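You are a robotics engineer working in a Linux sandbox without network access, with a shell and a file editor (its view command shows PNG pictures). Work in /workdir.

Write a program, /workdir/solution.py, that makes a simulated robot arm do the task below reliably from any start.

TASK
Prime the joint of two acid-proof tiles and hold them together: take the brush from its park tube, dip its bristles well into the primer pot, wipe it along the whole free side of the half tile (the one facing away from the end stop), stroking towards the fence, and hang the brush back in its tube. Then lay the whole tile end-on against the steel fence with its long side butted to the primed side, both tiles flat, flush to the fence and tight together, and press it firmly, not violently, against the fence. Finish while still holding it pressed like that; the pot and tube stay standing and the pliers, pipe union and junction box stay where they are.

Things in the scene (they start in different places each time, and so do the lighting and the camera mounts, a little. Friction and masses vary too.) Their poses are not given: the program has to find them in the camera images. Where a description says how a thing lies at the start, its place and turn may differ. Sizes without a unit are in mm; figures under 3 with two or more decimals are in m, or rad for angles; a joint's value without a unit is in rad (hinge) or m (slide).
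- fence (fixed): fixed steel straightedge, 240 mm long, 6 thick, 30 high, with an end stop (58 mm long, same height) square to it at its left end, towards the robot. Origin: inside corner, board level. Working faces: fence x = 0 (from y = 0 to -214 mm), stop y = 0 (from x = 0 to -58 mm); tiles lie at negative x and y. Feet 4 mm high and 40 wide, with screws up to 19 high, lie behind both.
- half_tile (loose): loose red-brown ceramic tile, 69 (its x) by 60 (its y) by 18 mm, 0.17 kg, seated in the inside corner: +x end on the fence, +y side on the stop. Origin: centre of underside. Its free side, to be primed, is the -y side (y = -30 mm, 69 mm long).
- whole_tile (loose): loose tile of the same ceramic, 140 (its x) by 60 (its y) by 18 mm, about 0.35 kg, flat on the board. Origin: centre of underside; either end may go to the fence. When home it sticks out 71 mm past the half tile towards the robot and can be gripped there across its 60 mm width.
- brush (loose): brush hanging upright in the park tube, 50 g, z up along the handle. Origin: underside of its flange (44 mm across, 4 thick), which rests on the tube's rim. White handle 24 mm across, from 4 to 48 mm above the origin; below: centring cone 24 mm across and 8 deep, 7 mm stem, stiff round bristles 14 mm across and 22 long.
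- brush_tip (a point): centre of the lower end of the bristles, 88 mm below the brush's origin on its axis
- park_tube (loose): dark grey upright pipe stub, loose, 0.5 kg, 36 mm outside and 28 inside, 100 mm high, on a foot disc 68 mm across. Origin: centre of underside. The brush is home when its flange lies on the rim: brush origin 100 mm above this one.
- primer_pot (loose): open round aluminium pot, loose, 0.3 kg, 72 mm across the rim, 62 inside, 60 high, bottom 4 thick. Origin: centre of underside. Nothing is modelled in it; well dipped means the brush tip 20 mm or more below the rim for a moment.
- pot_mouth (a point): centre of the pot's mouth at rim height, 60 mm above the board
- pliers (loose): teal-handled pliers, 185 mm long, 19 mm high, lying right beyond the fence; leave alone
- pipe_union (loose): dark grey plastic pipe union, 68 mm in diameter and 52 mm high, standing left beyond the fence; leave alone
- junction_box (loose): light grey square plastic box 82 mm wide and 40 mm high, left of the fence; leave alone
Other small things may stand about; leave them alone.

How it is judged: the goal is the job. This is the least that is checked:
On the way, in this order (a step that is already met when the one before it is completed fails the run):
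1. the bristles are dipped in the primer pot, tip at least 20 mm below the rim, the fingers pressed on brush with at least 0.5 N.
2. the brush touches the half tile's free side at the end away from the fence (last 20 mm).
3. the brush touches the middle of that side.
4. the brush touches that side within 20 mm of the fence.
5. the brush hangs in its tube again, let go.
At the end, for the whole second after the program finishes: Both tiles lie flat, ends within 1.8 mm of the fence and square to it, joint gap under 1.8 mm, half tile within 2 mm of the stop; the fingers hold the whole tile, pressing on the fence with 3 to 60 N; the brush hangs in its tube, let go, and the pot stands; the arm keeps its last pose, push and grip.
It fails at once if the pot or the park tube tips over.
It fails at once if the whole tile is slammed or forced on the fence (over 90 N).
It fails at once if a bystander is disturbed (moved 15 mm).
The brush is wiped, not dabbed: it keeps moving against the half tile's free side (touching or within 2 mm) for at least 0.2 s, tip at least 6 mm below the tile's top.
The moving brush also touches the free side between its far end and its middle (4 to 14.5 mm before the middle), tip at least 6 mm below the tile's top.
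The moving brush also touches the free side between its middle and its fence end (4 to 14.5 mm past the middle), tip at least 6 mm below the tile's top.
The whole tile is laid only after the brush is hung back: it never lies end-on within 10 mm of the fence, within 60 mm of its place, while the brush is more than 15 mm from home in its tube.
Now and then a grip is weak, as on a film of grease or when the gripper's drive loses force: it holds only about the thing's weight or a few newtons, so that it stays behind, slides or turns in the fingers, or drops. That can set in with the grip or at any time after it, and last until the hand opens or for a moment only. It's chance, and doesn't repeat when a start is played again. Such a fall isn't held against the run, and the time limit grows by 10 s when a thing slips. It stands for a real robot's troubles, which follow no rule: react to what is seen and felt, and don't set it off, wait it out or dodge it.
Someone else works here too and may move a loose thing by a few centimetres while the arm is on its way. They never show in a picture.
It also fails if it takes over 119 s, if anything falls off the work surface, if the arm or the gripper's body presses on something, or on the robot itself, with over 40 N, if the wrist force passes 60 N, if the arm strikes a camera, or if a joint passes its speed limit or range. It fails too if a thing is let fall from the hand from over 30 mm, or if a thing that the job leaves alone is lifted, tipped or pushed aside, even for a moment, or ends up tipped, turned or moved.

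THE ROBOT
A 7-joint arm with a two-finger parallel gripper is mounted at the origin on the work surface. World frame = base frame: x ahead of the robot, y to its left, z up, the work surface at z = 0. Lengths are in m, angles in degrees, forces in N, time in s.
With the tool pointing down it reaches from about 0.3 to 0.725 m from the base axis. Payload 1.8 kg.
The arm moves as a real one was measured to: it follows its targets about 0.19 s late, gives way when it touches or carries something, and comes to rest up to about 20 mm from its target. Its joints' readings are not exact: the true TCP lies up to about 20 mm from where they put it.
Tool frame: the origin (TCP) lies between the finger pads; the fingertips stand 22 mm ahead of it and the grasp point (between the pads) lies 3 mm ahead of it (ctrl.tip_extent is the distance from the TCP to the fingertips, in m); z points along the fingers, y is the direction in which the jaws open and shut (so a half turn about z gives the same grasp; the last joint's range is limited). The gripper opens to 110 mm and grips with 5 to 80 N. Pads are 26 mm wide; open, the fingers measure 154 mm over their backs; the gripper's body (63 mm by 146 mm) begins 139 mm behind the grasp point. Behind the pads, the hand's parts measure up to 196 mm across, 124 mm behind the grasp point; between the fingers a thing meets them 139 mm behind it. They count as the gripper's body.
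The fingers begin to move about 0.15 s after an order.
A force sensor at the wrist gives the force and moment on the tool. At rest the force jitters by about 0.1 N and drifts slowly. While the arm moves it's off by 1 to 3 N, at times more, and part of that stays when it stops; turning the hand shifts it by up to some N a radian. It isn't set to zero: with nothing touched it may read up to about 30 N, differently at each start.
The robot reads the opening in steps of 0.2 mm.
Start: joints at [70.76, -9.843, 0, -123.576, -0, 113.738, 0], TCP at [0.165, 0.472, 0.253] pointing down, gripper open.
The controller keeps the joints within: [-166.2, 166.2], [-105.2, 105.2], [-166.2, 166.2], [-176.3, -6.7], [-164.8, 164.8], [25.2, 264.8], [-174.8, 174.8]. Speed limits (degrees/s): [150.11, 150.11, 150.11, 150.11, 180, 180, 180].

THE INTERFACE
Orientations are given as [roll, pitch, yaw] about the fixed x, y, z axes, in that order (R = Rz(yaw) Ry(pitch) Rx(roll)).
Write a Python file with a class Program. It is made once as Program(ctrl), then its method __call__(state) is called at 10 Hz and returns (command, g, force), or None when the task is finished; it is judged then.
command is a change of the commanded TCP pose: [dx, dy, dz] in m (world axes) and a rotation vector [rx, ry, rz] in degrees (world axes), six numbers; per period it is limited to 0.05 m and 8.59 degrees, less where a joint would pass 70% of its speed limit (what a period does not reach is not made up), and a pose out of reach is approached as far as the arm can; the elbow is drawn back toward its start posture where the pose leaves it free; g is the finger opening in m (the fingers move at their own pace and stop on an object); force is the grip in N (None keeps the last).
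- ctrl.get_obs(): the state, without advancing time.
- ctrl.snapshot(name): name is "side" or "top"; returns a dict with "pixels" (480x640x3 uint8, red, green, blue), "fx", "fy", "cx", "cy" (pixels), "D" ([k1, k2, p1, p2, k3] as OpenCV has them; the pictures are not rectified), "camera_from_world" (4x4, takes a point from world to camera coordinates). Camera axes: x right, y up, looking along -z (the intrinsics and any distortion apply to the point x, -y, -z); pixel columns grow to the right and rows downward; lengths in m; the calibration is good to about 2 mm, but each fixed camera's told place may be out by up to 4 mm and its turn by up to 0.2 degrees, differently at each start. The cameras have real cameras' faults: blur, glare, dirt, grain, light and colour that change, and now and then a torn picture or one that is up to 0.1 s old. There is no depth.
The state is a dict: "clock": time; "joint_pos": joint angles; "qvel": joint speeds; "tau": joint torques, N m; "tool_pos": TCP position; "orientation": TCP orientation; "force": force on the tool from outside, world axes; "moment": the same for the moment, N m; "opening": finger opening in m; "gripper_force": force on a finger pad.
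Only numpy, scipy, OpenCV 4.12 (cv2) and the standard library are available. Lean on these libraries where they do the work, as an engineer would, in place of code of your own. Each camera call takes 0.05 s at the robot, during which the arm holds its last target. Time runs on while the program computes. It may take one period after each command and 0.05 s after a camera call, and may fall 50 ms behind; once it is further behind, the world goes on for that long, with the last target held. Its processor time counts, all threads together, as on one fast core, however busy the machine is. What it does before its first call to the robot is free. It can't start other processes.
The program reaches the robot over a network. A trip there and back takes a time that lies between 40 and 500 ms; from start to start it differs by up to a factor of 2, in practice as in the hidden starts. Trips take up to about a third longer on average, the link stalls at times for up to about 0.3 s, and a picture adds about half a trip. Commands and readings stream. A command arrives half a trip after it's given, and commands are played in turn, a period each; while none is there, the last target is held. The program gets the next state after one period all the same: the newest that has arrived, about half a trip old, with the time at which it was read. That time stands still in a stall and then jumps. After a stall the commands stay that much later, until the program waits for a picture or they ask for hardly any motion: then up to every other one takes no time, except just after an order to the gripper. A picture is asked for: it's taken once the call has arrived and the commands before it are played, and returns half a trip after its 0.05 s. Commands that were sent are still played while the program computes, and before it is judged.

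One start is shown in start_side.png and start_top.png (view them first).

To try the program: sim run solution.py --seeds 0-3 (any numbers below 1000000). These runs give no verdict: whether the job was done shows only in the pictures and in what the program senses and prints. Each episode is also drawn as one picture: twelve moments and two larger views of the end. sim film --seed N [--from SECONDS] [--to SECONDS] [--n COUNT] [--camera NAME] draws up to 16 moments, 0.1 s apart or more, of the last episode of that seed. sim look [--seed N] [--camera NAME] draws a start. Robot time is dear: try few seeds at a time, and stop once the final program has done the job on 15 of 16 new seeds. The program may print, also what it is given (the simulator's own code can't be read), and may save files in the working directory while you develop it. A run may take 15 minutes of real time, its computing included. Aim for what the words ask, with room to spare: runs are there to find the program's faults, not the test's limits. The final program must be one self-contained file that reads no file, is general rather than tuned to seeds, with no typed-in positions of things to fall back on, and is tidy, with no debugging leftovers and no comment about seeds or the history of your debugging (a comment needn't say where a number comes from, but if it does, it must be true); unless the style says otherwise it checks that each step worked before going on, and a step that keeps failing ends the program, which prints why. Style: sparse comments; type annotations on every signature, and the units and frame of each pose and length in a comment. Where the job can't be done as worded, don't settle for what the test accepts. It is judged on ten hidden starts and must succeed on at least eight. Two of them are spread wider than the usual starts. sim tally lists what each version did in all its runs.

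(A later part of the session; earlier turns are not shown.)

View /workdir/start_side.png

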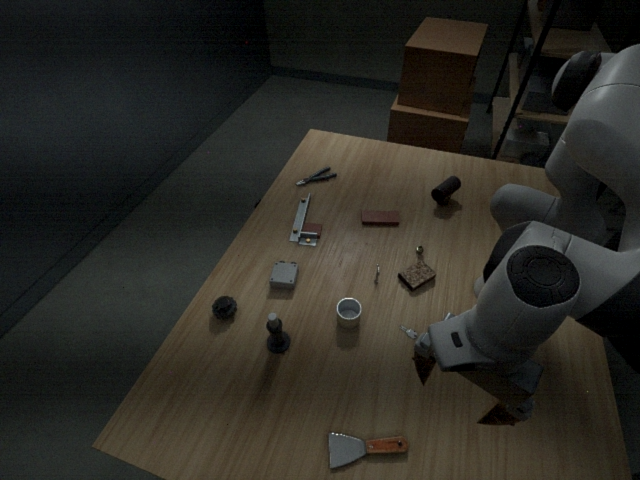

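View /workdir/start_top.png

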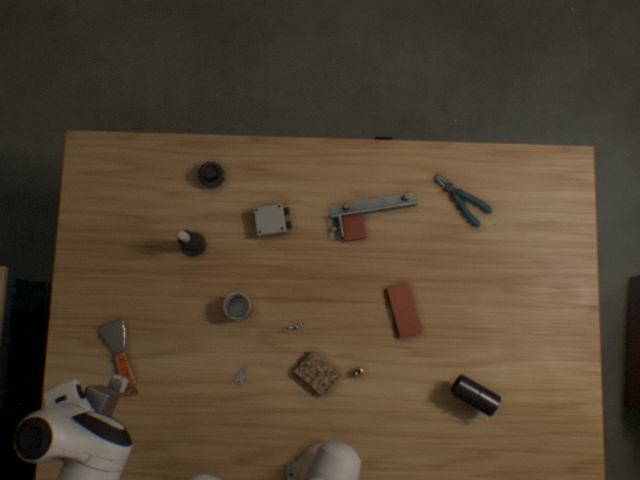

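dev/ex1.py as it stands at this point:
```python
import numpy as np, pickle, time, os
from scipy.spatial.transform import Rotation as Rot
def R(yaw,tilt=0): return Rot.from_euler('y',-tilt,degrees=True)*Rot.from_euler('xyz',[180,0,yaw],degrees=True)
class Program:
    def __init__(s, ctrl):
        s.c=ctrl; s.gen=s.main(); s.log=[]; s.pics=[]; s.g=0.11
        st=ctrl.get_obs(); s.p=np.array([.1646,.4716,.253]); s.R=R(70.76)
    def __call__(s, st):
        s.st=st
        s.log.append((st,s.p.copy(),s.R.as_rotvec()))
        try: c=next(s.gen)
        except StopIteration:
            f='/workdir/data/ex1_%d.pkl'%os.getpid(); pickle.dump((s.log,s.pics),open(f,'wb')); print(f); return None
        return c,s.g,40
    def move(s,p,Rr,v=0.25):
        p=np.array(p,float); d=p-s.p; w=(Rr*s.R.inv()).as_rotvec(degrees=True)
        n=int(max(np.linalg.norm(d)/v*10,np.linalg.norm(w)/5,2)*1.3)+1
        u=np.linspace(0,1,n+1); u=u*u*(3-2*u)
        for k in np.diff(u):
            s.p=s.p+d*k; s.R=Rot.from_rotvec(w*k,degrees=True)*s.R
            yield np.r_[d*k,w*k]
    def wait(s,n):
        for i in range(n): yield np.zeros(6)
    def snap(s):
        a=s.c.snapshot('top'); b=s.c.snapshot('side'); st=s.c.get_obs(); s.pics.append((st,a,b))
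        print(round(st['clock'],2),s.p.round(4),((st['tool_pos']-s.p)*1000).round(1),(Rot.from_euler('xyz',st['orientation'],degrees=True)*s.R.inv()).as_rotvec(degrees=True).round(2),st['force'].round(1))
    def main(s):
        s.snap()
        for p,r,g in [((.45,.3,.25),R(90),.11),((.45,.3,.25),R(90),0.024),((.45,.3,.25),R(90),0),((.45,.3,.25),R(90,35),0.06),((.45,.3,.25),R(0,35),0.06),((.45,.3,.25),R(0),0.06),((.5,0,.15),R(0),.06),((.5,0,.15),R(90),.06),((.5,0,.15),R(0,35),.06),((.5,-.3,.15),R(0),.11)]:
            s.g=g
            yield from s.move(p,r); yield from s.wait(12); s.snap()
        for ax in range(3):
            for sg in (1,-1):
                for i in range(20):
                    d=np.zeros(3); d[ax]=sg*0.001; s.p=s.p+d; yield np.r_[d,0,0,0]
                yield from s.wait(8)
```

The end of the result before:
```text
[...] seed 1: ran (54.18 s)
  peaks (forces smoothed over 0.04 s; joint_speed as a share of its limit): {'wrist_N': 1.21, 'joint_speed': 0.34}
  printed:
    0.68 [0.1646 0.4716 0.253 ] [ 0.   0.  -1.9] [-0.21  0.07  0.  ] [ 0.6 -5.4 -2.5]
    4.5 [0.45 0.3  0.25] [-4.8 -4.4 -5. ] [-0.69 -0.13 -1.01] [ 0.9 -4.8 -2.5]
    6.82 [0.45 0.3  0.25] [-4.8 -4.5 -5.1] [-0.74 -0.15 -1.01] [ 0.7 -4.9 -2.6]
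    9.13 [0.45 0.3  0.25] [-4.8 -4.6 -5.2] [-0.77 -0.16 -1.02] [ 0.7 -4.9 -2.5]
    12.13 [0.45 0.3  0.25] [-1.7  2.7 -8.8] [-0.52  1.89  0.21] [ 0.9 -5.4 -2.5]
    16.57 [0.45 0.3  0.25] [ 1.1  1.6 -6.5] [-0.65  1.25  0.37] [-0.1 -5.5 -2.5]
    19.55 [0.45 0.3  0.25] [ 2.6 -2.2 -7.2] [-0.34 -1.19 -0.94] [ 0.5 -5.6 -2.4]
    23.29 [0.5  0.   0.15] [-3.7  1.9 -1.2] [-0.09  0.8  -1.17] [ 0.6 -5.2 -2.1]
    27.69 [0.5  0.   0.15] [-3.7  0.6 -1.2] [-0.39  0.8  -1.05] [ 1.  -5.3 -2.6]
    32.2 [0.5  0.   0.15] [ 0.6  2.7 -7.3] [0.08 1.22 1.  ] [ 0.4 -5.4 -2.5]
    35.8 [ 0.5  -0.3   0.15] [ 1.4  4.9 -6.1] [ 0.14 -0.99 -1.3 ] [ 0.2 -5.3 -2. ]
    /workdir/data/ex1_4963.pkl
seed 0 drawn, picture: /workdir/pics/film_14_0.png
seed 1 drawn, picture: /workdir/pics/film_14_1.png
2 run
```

```bash
cd /workdir; cat > dev/common.py <<'E'
import pickle,cv2,numpy as np
from scipy.spatial.transform import Rotation as Rot
def proj(s,P):
    P=np.atleast_2d(P); T=s['camera_from_world']; q=P@T[:3,:3].T+T[:3,3]
    x=q[:,0]/-q[:,2]; y=-q[:,1]/-q[:,2]; r=1+s['D'][0]*(x*x+y*y)
    return np.c_[s['fx']*x*r+s['cx'],s['fy']*y*r+s['cy']]
def crop(s,P,h,f,pts=(),gain=None):
    u=proj(s,P)[0].round(); M=np.array([[f,0,f*(h-u[0])],[0,f,f*(h-u[1])]],float)
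    im=cv2.warpAffine(s['pixels'][:,:,::-1],M,(int(2*h*f),)*2,flags=cv2.INTER_CUBIC)
    if gain: im=np.clip(im*(gain/np.median(im)),0,255).astype(np.uint8)
    for p in pts:
        v=M@np.r_[proj(s,p)[0],1]; cv2.circle(im,tuple(v.round().astype(int)),2,(0,255,0),-1)
    return im
def grid(ims,n):
    while len(ims)%n: ims=ims+[ims[0]*0]
    return np.vstack([np.hstack(ims[i:i+n]) for i in range(0,len(ims),n)])
def plot(series,fn,W=1500,H=220):
    rows=[]
    for name,t,Y in series:
        Y=np.asarray(Y,float).reshape(len(t),-1); t=np.asarray(t); im=np.full((H,W,3),255,np.uint8); lo,hi=np.nanmin(Y),np.nanmax(Y)+1e-9
        X=(t-t[0])/(t[-1]-t[0])*(W-60)+50
        for s in np.arange(np.ceil(t[0]),t[-1],1 if t[-1]-t[0]<40 else 5):
            x=int((s-t[0])/(t[-1]-t[0])*(W-60)+50); cv2.line(im,(x,0),(x,H),(230,230,230)); cv2.putText(im,'%d'%s,(x,H-2),0,.35,(0,0,0))
        for v in np.linspace(lo,hi,6):
            y=int((hi-v)/(hi-lo)*(H-30)+12); cv2.line(im,(50,y),(W,y),(230,230,230)); cv2.putText(im,'%.1f'%v,(0,y+3),0,.38,(0,0,0))
        for k in range(Y.shape[1]):
            cv2.polylines(im,[np.c_[X,(hi-Y[:,k])/(hi-lo)*(H-30)+12].astype(np.int32)],False,[(0,0,255),(0,160,0),(255,0,0),(0,0,0),(200,0,200),(0,160,200),(150,150,0)][k%7],1,cv2.LINE_AA)
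        cv2.putText(im,name,(60,14),0,.5,(0,0,0)); rows.append(im)
    cv2.imwrite(fn,np.vstack(rows))
E
cat > dev/v1.py <<'E'
from common import *
for k,f in enumerate(('4962','4963')):
    log,pics=pickle.load(open(f'data/ex1_{f}.pkl','rb'))
    for c,name,h,z in ((1,'top',60,3),(2,'side',60,3)):
        ims=[]
        for p in pics:
            st=p[0]; R=Rot.from_euler('xyz',st['orientation'],degrees=True).as_matrix(); o=st['opening']/2
            pts=[st['tool_pos']+R@[x,y,.022] for x in (-.013,.013) for y in (-o,o)]
            ims.append(crop(p[c],st['tool_pos']-R[:,2]*.04,h,z,pts))
        cv2.imwrite(f'pics/h_{name}{k}.png',grid(ims,4))
t=[l[0]['clock'] for l in log]; P=np.array([l[0]['tool_pos'] for l in log]); T=np.array([l[1] for l in log]); F=np.array([l[0]['force'] for l in log])
n=175
plot([('err',t,(P-T)*1e3),('F',t,F-F[0]),('pos',t[-n:],np.c_[P-T[-n],T-T[-n]][-n:]*1e3),('dt',t[1:],np.diff(t)*10),('open',t,[l[0]['opening']*1e3 for l in log])],'pics/p.png')
E
PYTHONPATH=dev python3 dev/v1.py
```

View /workdir/pics/h_top0.png

View /workdir/pics/h_side0.png

View /workdir/pics/h_side1.png

View /workdir/pics/p.png

```text
Traceback (most recent call last):
  File "/workdir/dev/v1.py", line 1, in <module>
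    from common import *
  File "/workdir/dev/common.py", line 1, in <module>
    import pickle,cv2,numpy as np
ModuleNotFoundError: No module named 'cv2'
```

```text
The path /workdir/pics/h_top0.png does not exist. Please provide a valid path.
```

```text
The path /workdir/pics/h_side0.png does not exist. Please provide a valid path.
```

```text
The path /workdir/pics/h_side1.png does not exist. Please provide a valid path.
```

```text
The path /workdir/pics/p.png does not exist. Please provide a valid path.
```

```bash
cd /workdir; python3 dev/v1.py
```

View /workdir/pics/h_top0.png

View /workdir/pics/h_side0.png

View /workdir/pics/h_side1.png

View /workdir/pics/p.png

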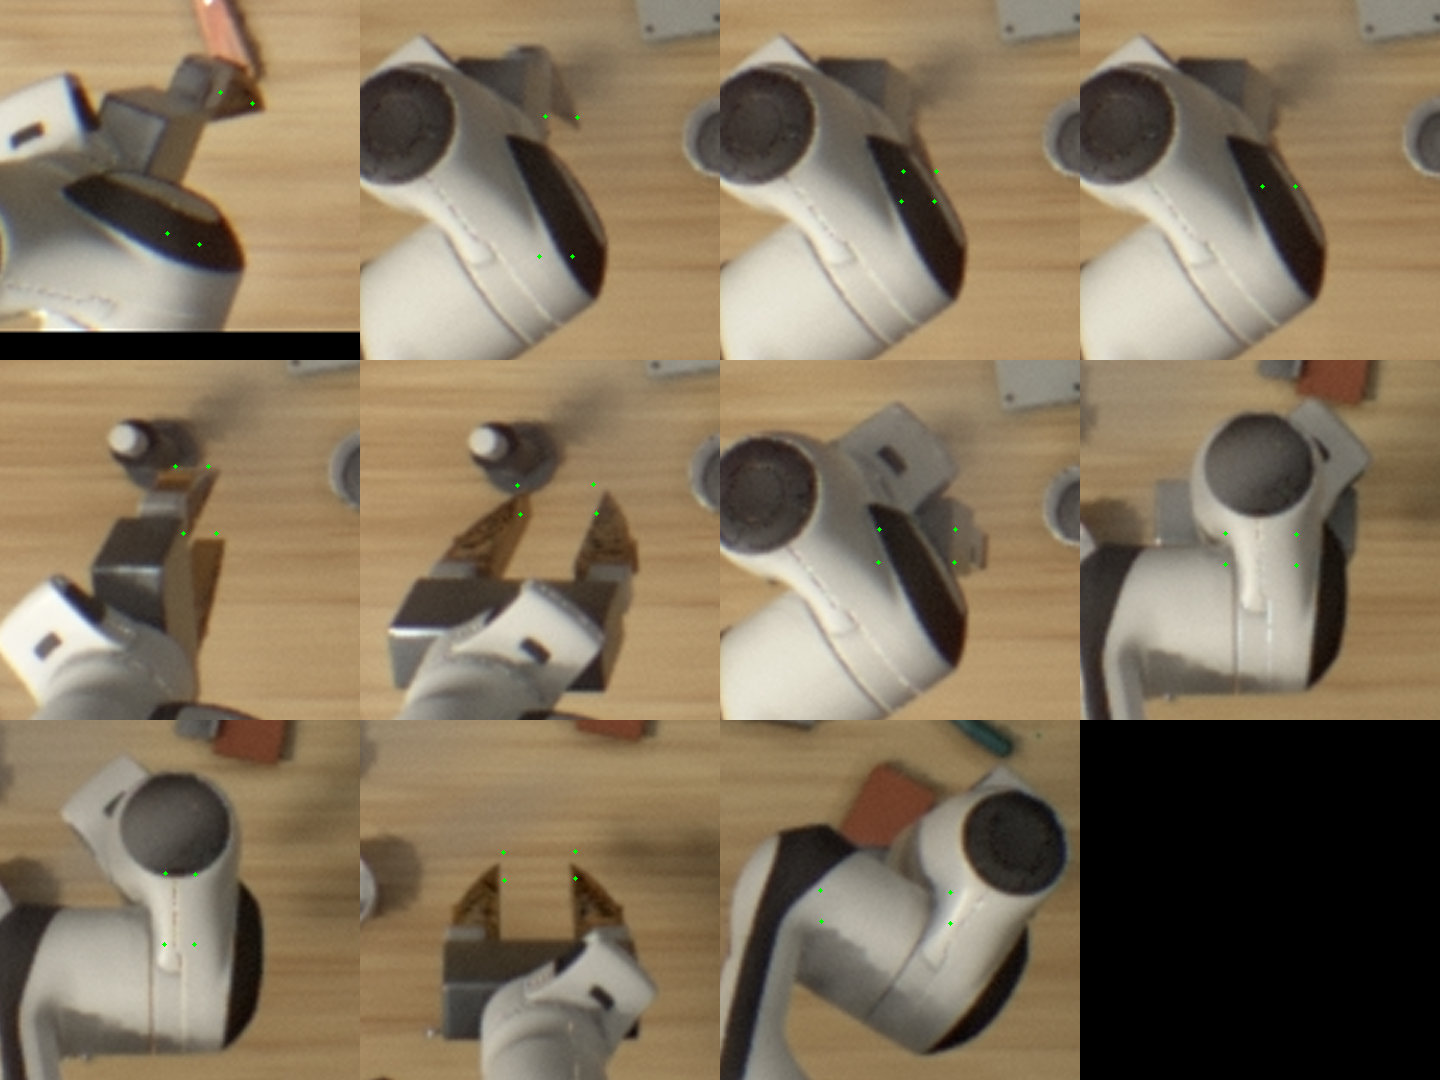

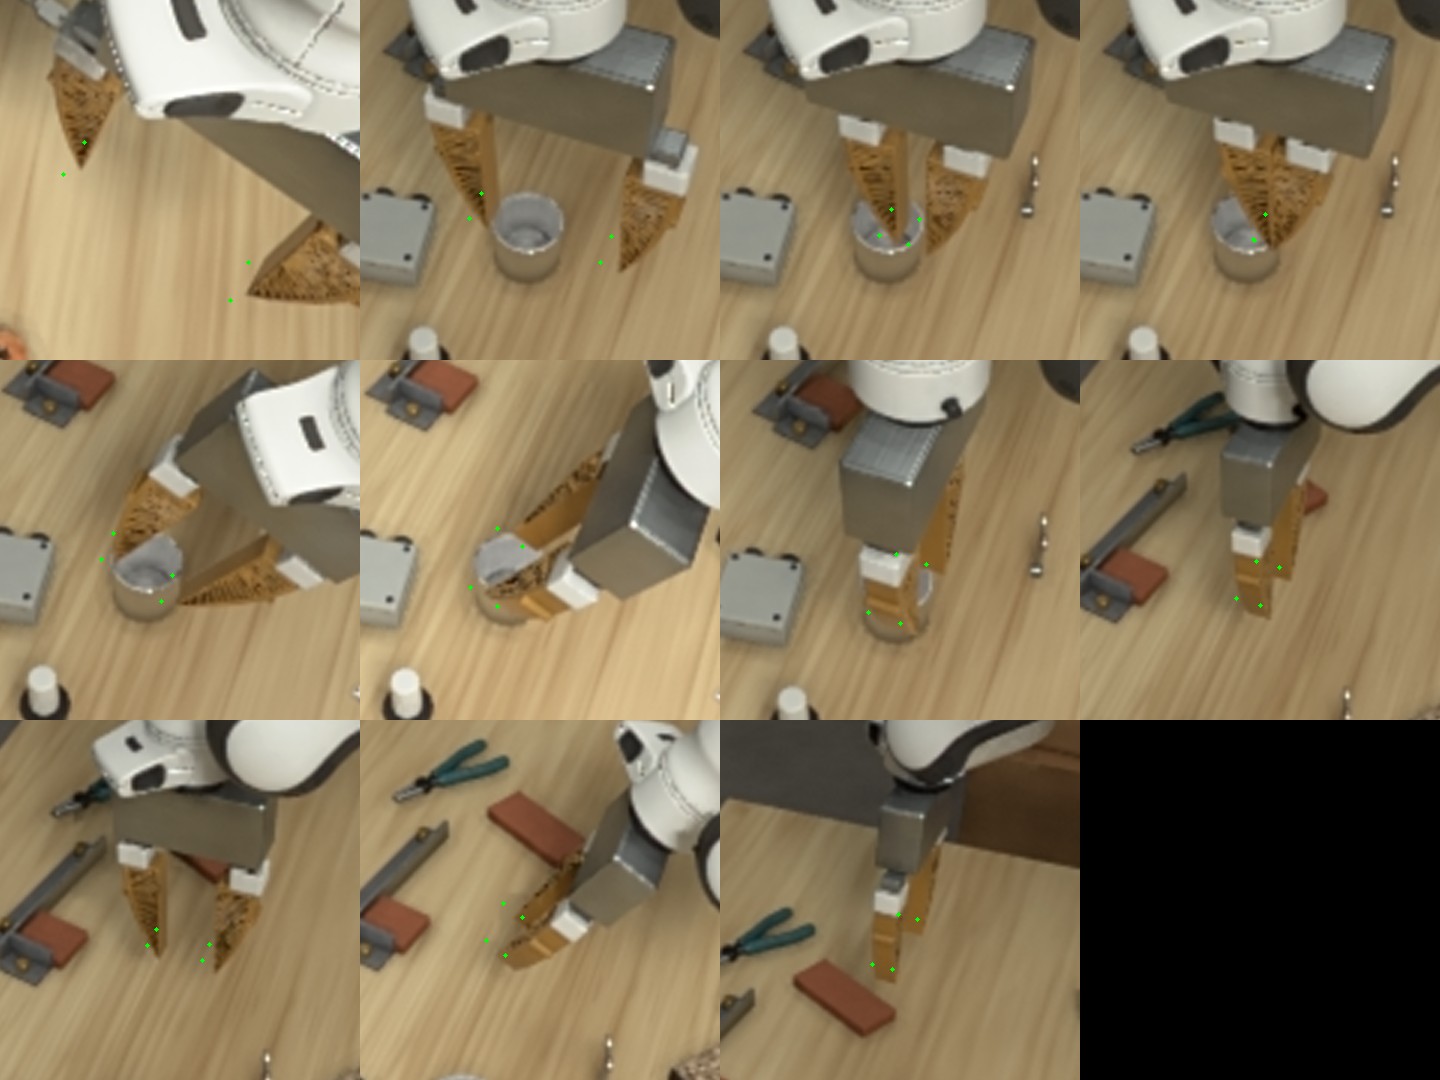

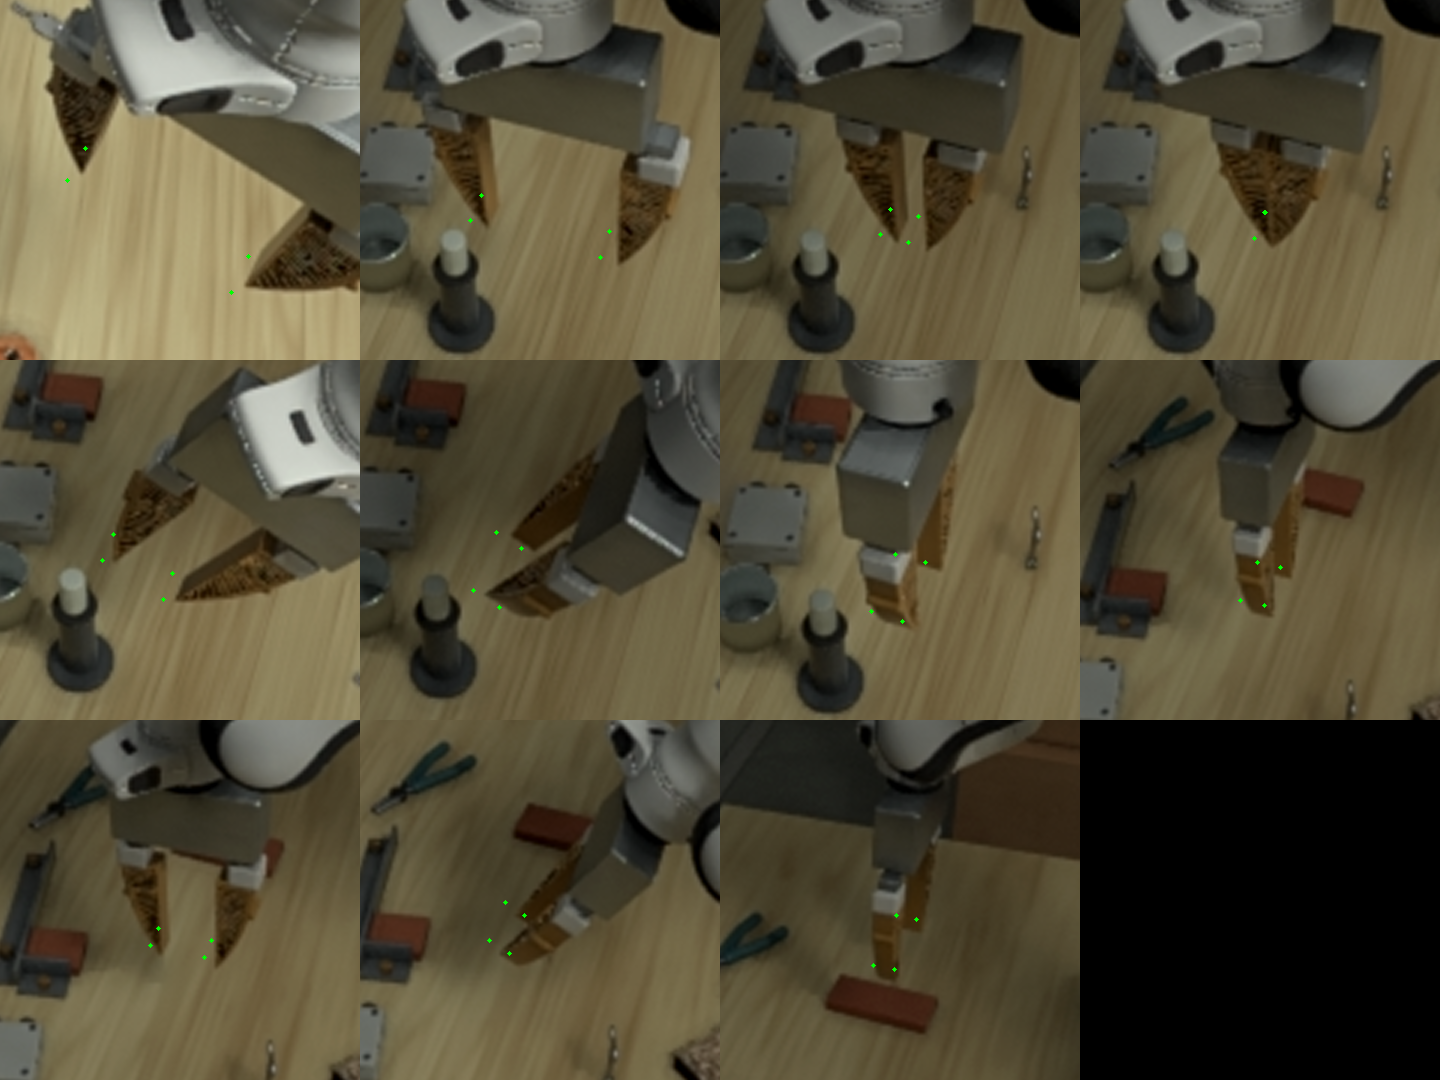

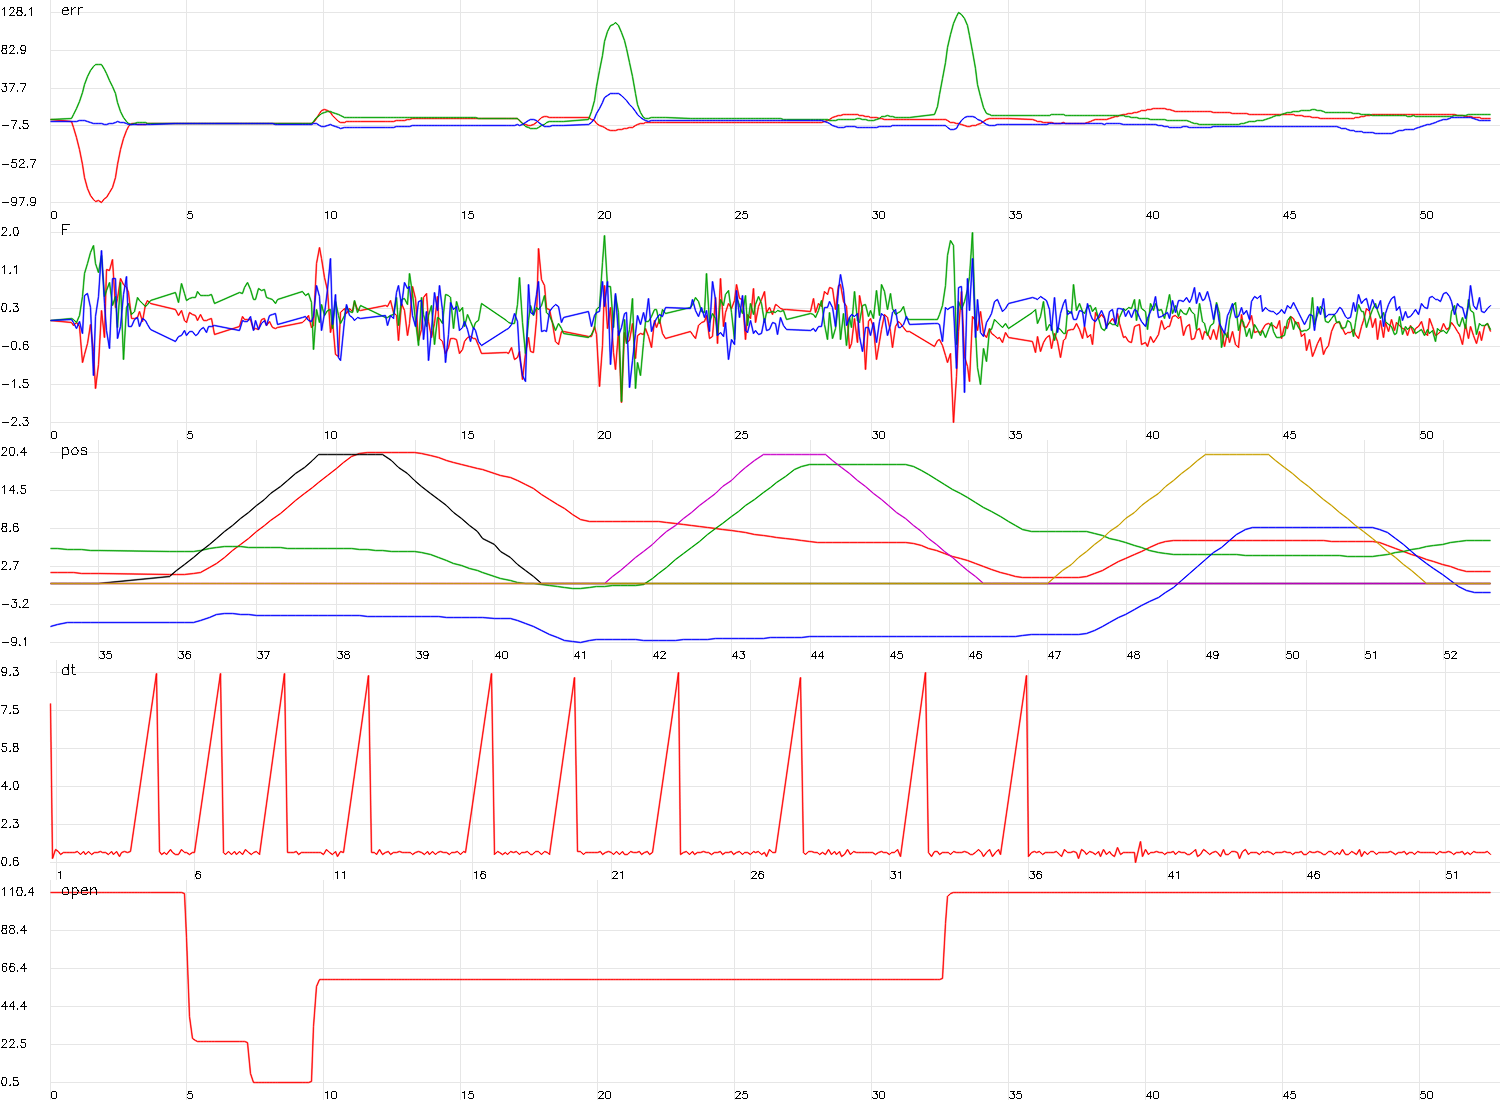

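```bash
cd /workdir; cat > dev/kin.py <<'E'
from common import *
A=[0,0,0,.0825,-.0825,0,.088]; D=[.333,0,.316,0,.384,0,0]; AL=np.radians([0,-90,90,90,-90,90,90])
def fk(q,L=0.107):
    T=np.eye(4); ax=[];o=[]
    for a,d,al,t in zip(A,D,AL,q):
        c,s,ca,sa=np.cos(t),np.sin(t),np.cos(al),np.sin(al)
        T=T@np.array([[c,-s,0,a],[s*ca,c*ca,-sa,-sa*d],[s*sa,c*sa,ca,ca*d],[0,0,0,1]]); ax.append(T[:3,2]);o.append(T[:3,3])
    p=T[:3,3]+T[:3,2]*L; ax=np.array(ax)
    return p,T[:3,:3],np.vstack([np.cross(ax,p-np.array(o)).T,ax.T])
E
cat > dev/v2.py <<'E'
from kin import *
np.set_printoptions(precision=4,suppress=True,linewidth=160)
log,pics=pickle.load(open(f'data/ex1_4962.pkl','rb'))
for l in log[::60]:
    st=l[0]; p,R,J=fk(np.radians(st['joint_pos']),0)
    print(R.T@(st['tool_pos']-p),Rot.from_matrix(R.T@Rot.from_euler('xyz',st['orientation'],degrees=True).as_matrix()).as_rotvec(degrees=True),st['joint_pos'])
t=np.array([l[0]['clock'] for l in log]);Q=np.array([l[0]['joint_pos'] for l in log]);TAU=np.array([l[0]['tau'] for l in log])
n=175
plot([('q',t,Q),('q3',t,Q[:,2]),('dq',t[-n:],Q[-n:]-Q[-n]),('dtau',t[-n:],TAU[-n:]-TAU[-n]),('qv',t[-n:],[l[0]['qvel'] for l in log[-n:]])],'pics/p.png')
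E
python3 dev/v2.py
```

View /workdir/pics/p.png

```text
[-0.     -0.      0.3263] [ 0. -0. -0.] [  70.7602   -9.6462    0.0002 -123.6158   -0.      113.7504    0.0002]
[ 0.     -0.      0.3263] [0. 0. 0.] [  39.4323   -3.3687   -5.3674 -117.4861   -1.1237  113.8288  -54.4534]
[-0.     -0.      0.3263] [ 0. -0.  0.] [  20.4457  -21.3805   20.6015 -146.7887  -29.2898  149.2837   63.2467]
[ 0.     -0.      0.3263] [ 0.  0. -0.] [   8.4692   -3.6599   -8.1776 -132.5686   -0.8566  128.1522  -16.6784]
[-0.     -0.      0.3263] [ 0. -0.  0.] [   0.9544  -16.5835    7.1977 -166.0588   32.6365  183.7268  -25.9237]
[ 0.     -0.      0.3263] [0. 0. 0.] [ -28.0334   11.7195   -1.9301 -113.7797    1.4024  126.3014  -30.4128]
[ 0.     -0.      0.3263] [0. 0. 0.] [ -29.1384    9.8351   -0.3575 -116.6136    1.1867  126.1262  -30.4129]
[ 0.     -0.      0.3263] [0. 0. 0.] [ -30.0681    9.1506   -0.5935 -115.0653    1.0733  124.7252  -30.4129]
```

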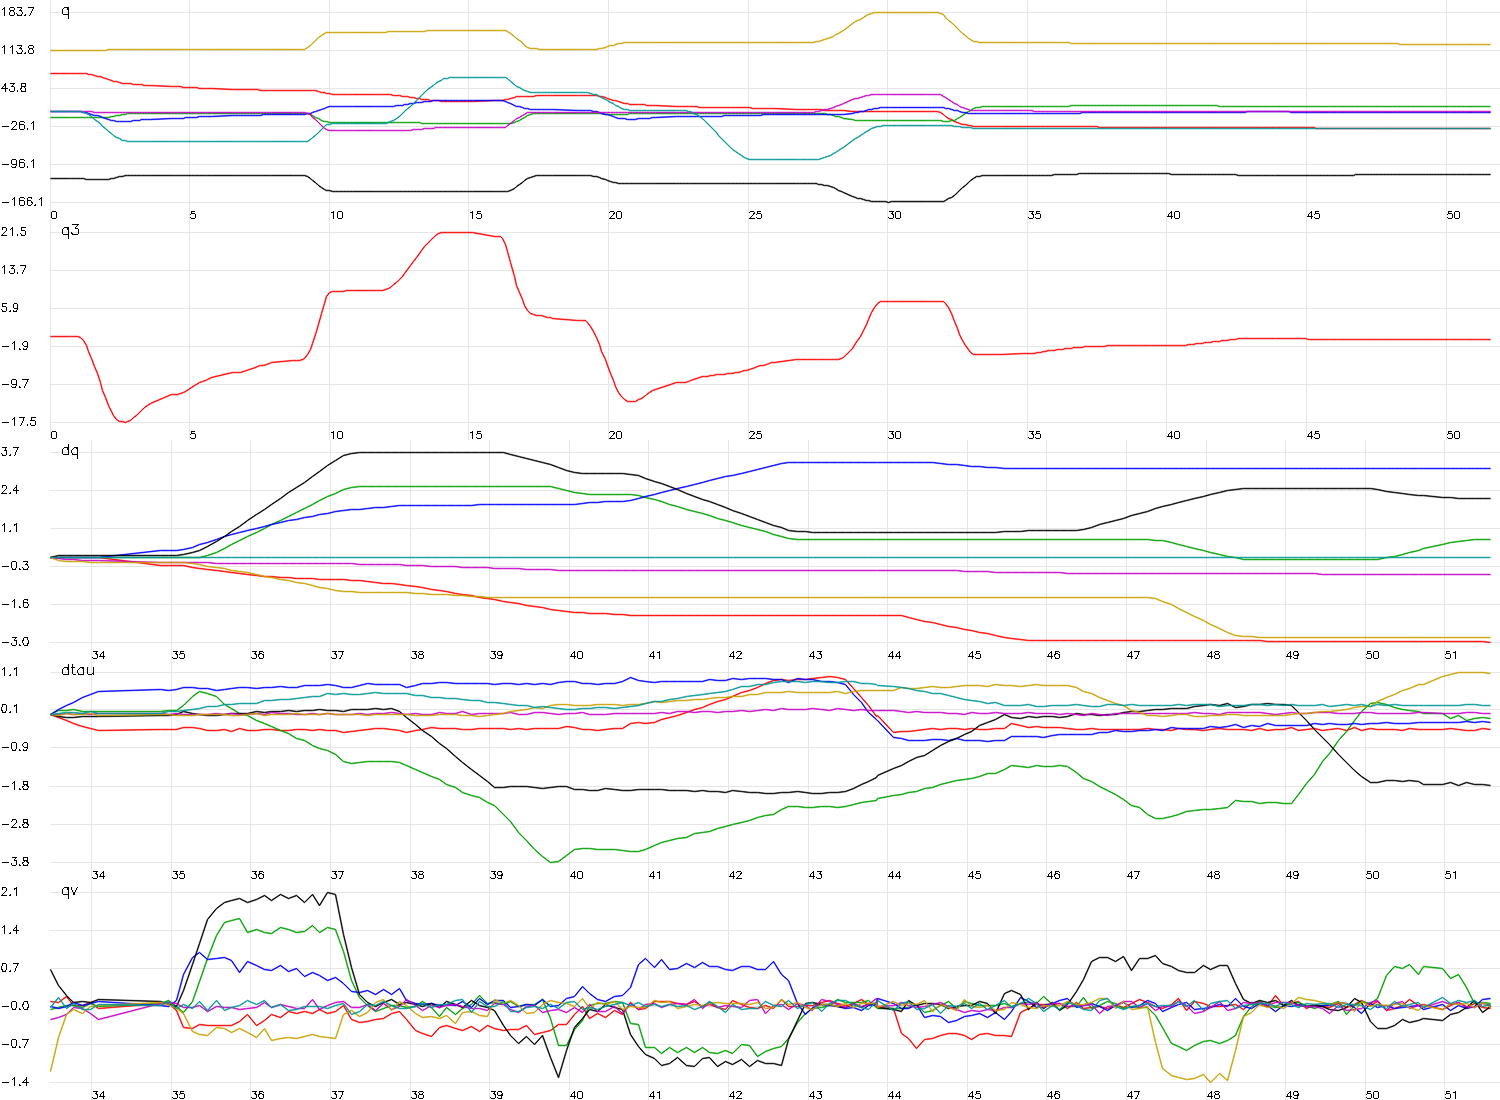

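```bash
cd /workdir; cat > dev/fit.py <<'E'
from kin import *
from scipy.optimize import least_squares
np.set_printoptions(precision=3,suppress=True,linewidth=160)
log,pics=pickle.load(open(f'data/ex1_4962.pkl','rb'))
Q=np.radians([l[0]['joint_pos'] for l in log]); q0=np.radians([70.76,-9.843,0,-123.576,0,113.738,0]);L=.3263
def cmds(al,w):
    q=q0.copy(); out=[]
    for l in log:
        for it in range(3):
            p,R,J=fk(q,L); e=np.r_[l[1]-p,(Rot.from_rotvec(l[2])*Rot.from_matrix(R).inv()).as_rotvec()]
            Ji=np.linalg.pinv(J); q=q+Ji@e
            if it==0: q=q+(np.eye(7)-Ji@J)@(al*w*(q0-q))
        out.append(q)
    return np.array(out)
for name,w in (('no1',np.array([0,1,1,1,1,1,0])),('3',np.array([0,0,1,0,0,0,0])),('all',np.ones(7))):
  for al in (.03,.04,.05,.06,.08):
    C=cmds(al,w); print(name,al,np.degrees(np.median(np.abs(C-Q),0)))
E
python3 dev/fit.py
```

```text
no1 0.03 [1.886 1.162 2.452 1.355 0.807 0.826 1.495]
no1 0.04 [1.1   1.167 1.468 1.355 0.917 0.834 1.557]
no1 0.05 [0.694 1.164 0.76  1.367 0.99  0.899 1.616]
no1 0.06 [0.957 1.164 0.864 1.379 1.018 0.965 1.673]
no1 0.08 [1.97  1.167 2.195 1.402 1.056 1.111 1.747]
3 0.03 [1.537 0.989 2.655 1.275 0.945 0.832 1.445]
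3 0.04 [1.271 1.004 1.618 1.268 1.032 0.832 1.539]
3 0.05 [1.347 0.998 1.37  1.268 1.115 0.832 1.577]
3 0.06 [1.246 0.995 1.397 1.268 1.146 0.832 1.575]
3 0.08 [1.933 0.994 1.906 1.268 1.171 0.832 1.699]
all 0.03 [29.389  1.671 31.179  1.307  8.298  1.772  7.455]
all 0.04 [29.802  1.673 31.559  1.306  8.387  1.772  7.517]
all 0.05 [30.336  1.683 31.728  1.305  8.407  1.771  7.5  ]
all 0.06 [30.418  1.696 31.802  1.304  8.402  1.771  7.485]
all 0.08 [30.462  1.708 31.89   1.302  8.437  1.772  7.489]
```

```bash
cd /workdir; cat >> dev/fit.py <<'E'
t=np.array([l[0]['clock'] for l in log]); gap=np.r_[0,np.diff(t)>.5]
def plant(C,x):
    d,tau,dl,fz=np.radians(x[:7]),x[7:14],x[14],x[15:22]
    q=Q[0].copy(); out=[]; n=len(C)
    Cd=np.array([np.interp(np.arange(n)-dl,np.arange(n),C[:,i]) for i in range(7)]).T
    for k in range(n):
        b=np.radians(fz)*JZ[k]
        for s in range(4):
            e=Cd[k]-b-q; q=q+np.sign(e)*np.maximum(abs(e)-d,0)*(1-np.exp(-.025/tau))
        out.append(q)
    return np.array(out)
JZ=np.array([fk(q,L)[2][2] for q in Q])
for al in (.048,.05,.052):
    C=cmds(al,np.array([0,1,1,1,1,1,0]))
    r=least_squares(lambda x:np.degrees(plant(C,x)-Q).ravel(),np.r_[[.4]*7,[.15]*7,2.5,[0]*7],loss='soft_l1',f_scale=.1)
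    print(al,r.cost,r.x[:7],r.x[7:14],r.x[14],r.x[15:],np.median(abs(r.fun.reshape(-1,7)),0))
    if al==.05: plot([('res',t,r.fun.reshape(-1,7).clip(-1,1)),('e',t,np.degrees(C-Q).clip(-2,2))],'pics/p.png',H=400)
E
sed -i 's/^for name,w in (.*/for name,w in ():/' dev/fit.py; python3 dev/fit.py
```

View /workdir/pics/p.png

```text
0.048 218.74011865291897 [-1.15   1.124 -2.154  1.303  0.984  1.572  1.561] [0.159 0.197 0.269 0.158 0.13  0.11  0.103] 3.3362553068655862 [-0.     1.141  0.156  0.357  0.784 -4.093  0.   ] [0.578 0.168 0.694 0.301 0.158 0.163 0.455]
0.05 210.58281592563185 [-1.338  1.127 -3.069  1.306  0.995  1.498  1.569] [0.18  0.197 0.341 0.158 0.13  0.11  0.103] 3.3281105698964004 [-0.     1.143  0.285  0.35   2.7   -5.392  0.   ] [0.499 0.17  0.592 0.309 0.156 0.118 0.455]
0.052 201.23716755863992 [ 0.123  1.132 -4.488  1.309  1.094  1.504  1.579] [0.066 0.192 0.43  0.154 0.14  0.104 0.097] 3.377629619856747 [-0.     1.143  1.754  0.349 25.966 -5.374  0.   ] [0.457 0.169 0.45  0.301 0.117 0.114 0.456]
```

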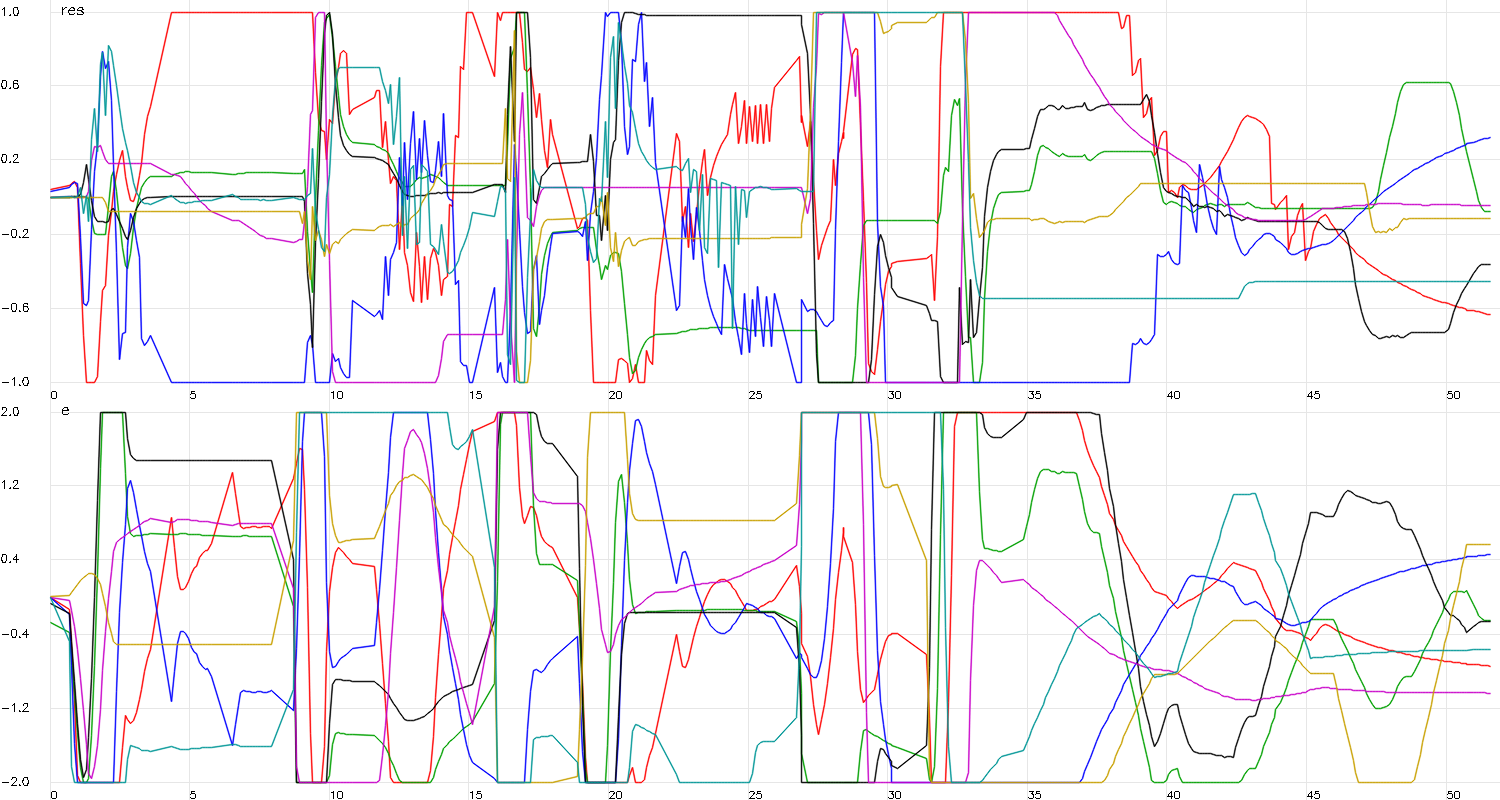

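```bash
cd /workdir; cat > dev/fit2.py <<'E'
exec(open('dev/fit.py').read().split('for name,w in')[0])
t=np.array([l[0]['clock'] for l in log]); JJ=np.array([fk(q,L)[2] for q in Q])
Kq=np.array([40,30,50,25,35,25,10.]);Kd=np.array([4,6,5,5,3,2,1.])
def plant(C,x):
    f,kx,kr,dl,w,ds,kq=x[:7],x[7]*1000,x[8]*10,x[9],x[10],x[11],x[12]
    q=Q[0].copy(); out=[]; n=len(C)
    Cd=np.array([np.interp(np.arange(n)-dl,np.arange(n),C[:,i]) for i in range(7)]).T
    v=np.zeros(7)
    for k in range(n):
        J=JJ[k]; K=J.T@(np.r_[[kx]*3,[kr]*3][:,None]*J)+np.diag(Kq*kq); Dm=ds*(J.T@(np.r_[[37]*3,[2]*3][:,None]*J)+np.diag(Kd))
        H=Dm/.1+K; b=K@(Cd[k]-q)-w*J[2]
        for it in range(12):
            for i in range(7):
                r=b[i]-H[i]@v+H[i,i]*v[i]; v[i]=np.sign(r)*max(abs(r)-f[i],0)/H[i,i]
        q=q+v; out.append(q)
    return np.array(out)
def cart(P): 
    return np.einsum('kij,kj->ki',JJ,P-Q)*np.r_[[1000]*3,[57*3]*3]
QV=np.radians([l[0]['qvel'] for l in log]); slow=np.linalg.norm(np.einsum('kij,kj->ki',JJ,QV)[:,:3],axis=1)<.03
C=cmds(.05,np.array([0,1,1,1,1,1,0]))
r=least_squares(lambda x:cart(plant(C,x))[slow].ravel(),np.r_[.6,1,.6,1,.5,.4,.4,.75,1.5,3,1,1,1],loss='soft_l1',f_scale=.5,diff_step=1e-2,max_nfev=15)
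print(r.cost,r.x,np.median(abs(r.fun.reshape(-1,6)),0))
P=plant(C,r.x)
plot([('res',t,cart(P).clip(-5,5)),('e',t,np.degrees(P-Q).clip(-2,2))],'pics/p.png',H=400)
E
time python3 dev/fit2.py
```

View /workdir/pics/p.png

```text
1242.5514002912944 [1.469 0.822 0.887 0.894 1.144 0.954 0.369 0.231 0.487 3.556 1.949 0.249 1.042] [1.788 1.199 0.857 0.45  0.362 0.869]
/workdir/dev/fit2.py:14: RuntimeWarning: overflow encountered in matmul
  r=b[i]-H[i]@v+H[i,i]*v[i]; v[i]=np.sign(r)*max(abs(r)-f[i],0)/H[i,i]
/workdir/dev/fit2.py:14: RuntimeWarning: invalid value encountered in matmul
  r=b[i]-H[i]@v+H[i,i]*v[i]; v[i]=np.sign(r)*max(abs(r)-f[i],0)/H[i,i]

real	0m36.999s
user	0m39.668s
sys	0m0.180s
```

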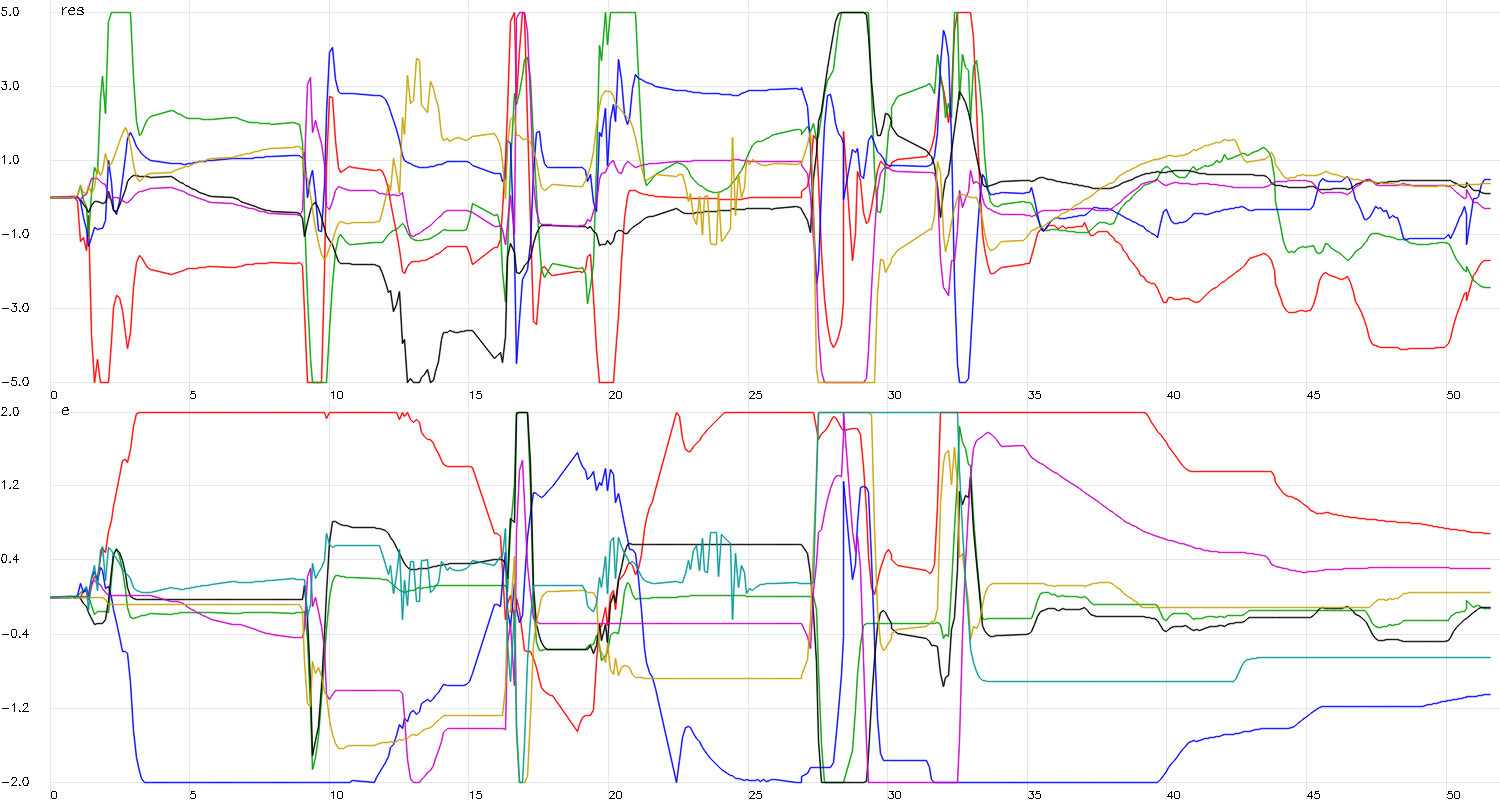

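```bash
cd /workdir; python3 - <<'E'
s=open('dev/ex1.py').read().split('    def main')[0].replace('ex1_','ex2_')
s+='''    def main(s):
        rng=np.random.default_rng(0)
        for c in [(.45,.3,.22),(.55,0,.2),(.45,-.25,.2),(.62,.25,.22)]:
            yield from s.move(c,R(0)); yield from s.wait(10)
            for i in range(9):
                Rr=Rot.from_rotvec(rng.uniform(-4,4,3),degrees=True)*R(0)
                yield from s.move(np.array(c)+rng.uniform(-.03,.03,3),Rr,.035); yield from s.wait(7)
'''
open('dev/ex2.py','w').write(s)
E
sim run dev/ex2.py --seeds 3
```

```text
seed 3: ran (92.4 s)
  peaks (forces smoothed over 0.04 s; joint_speed as a share of its limit): {'wrist_N': 1.36, 'joint_speed': 0.22}
  printed:
    /workdir/data/ex2_8785.pkl
seed 3 drawn, picture: /workdir/pics/film_15_3.png
1 run
```

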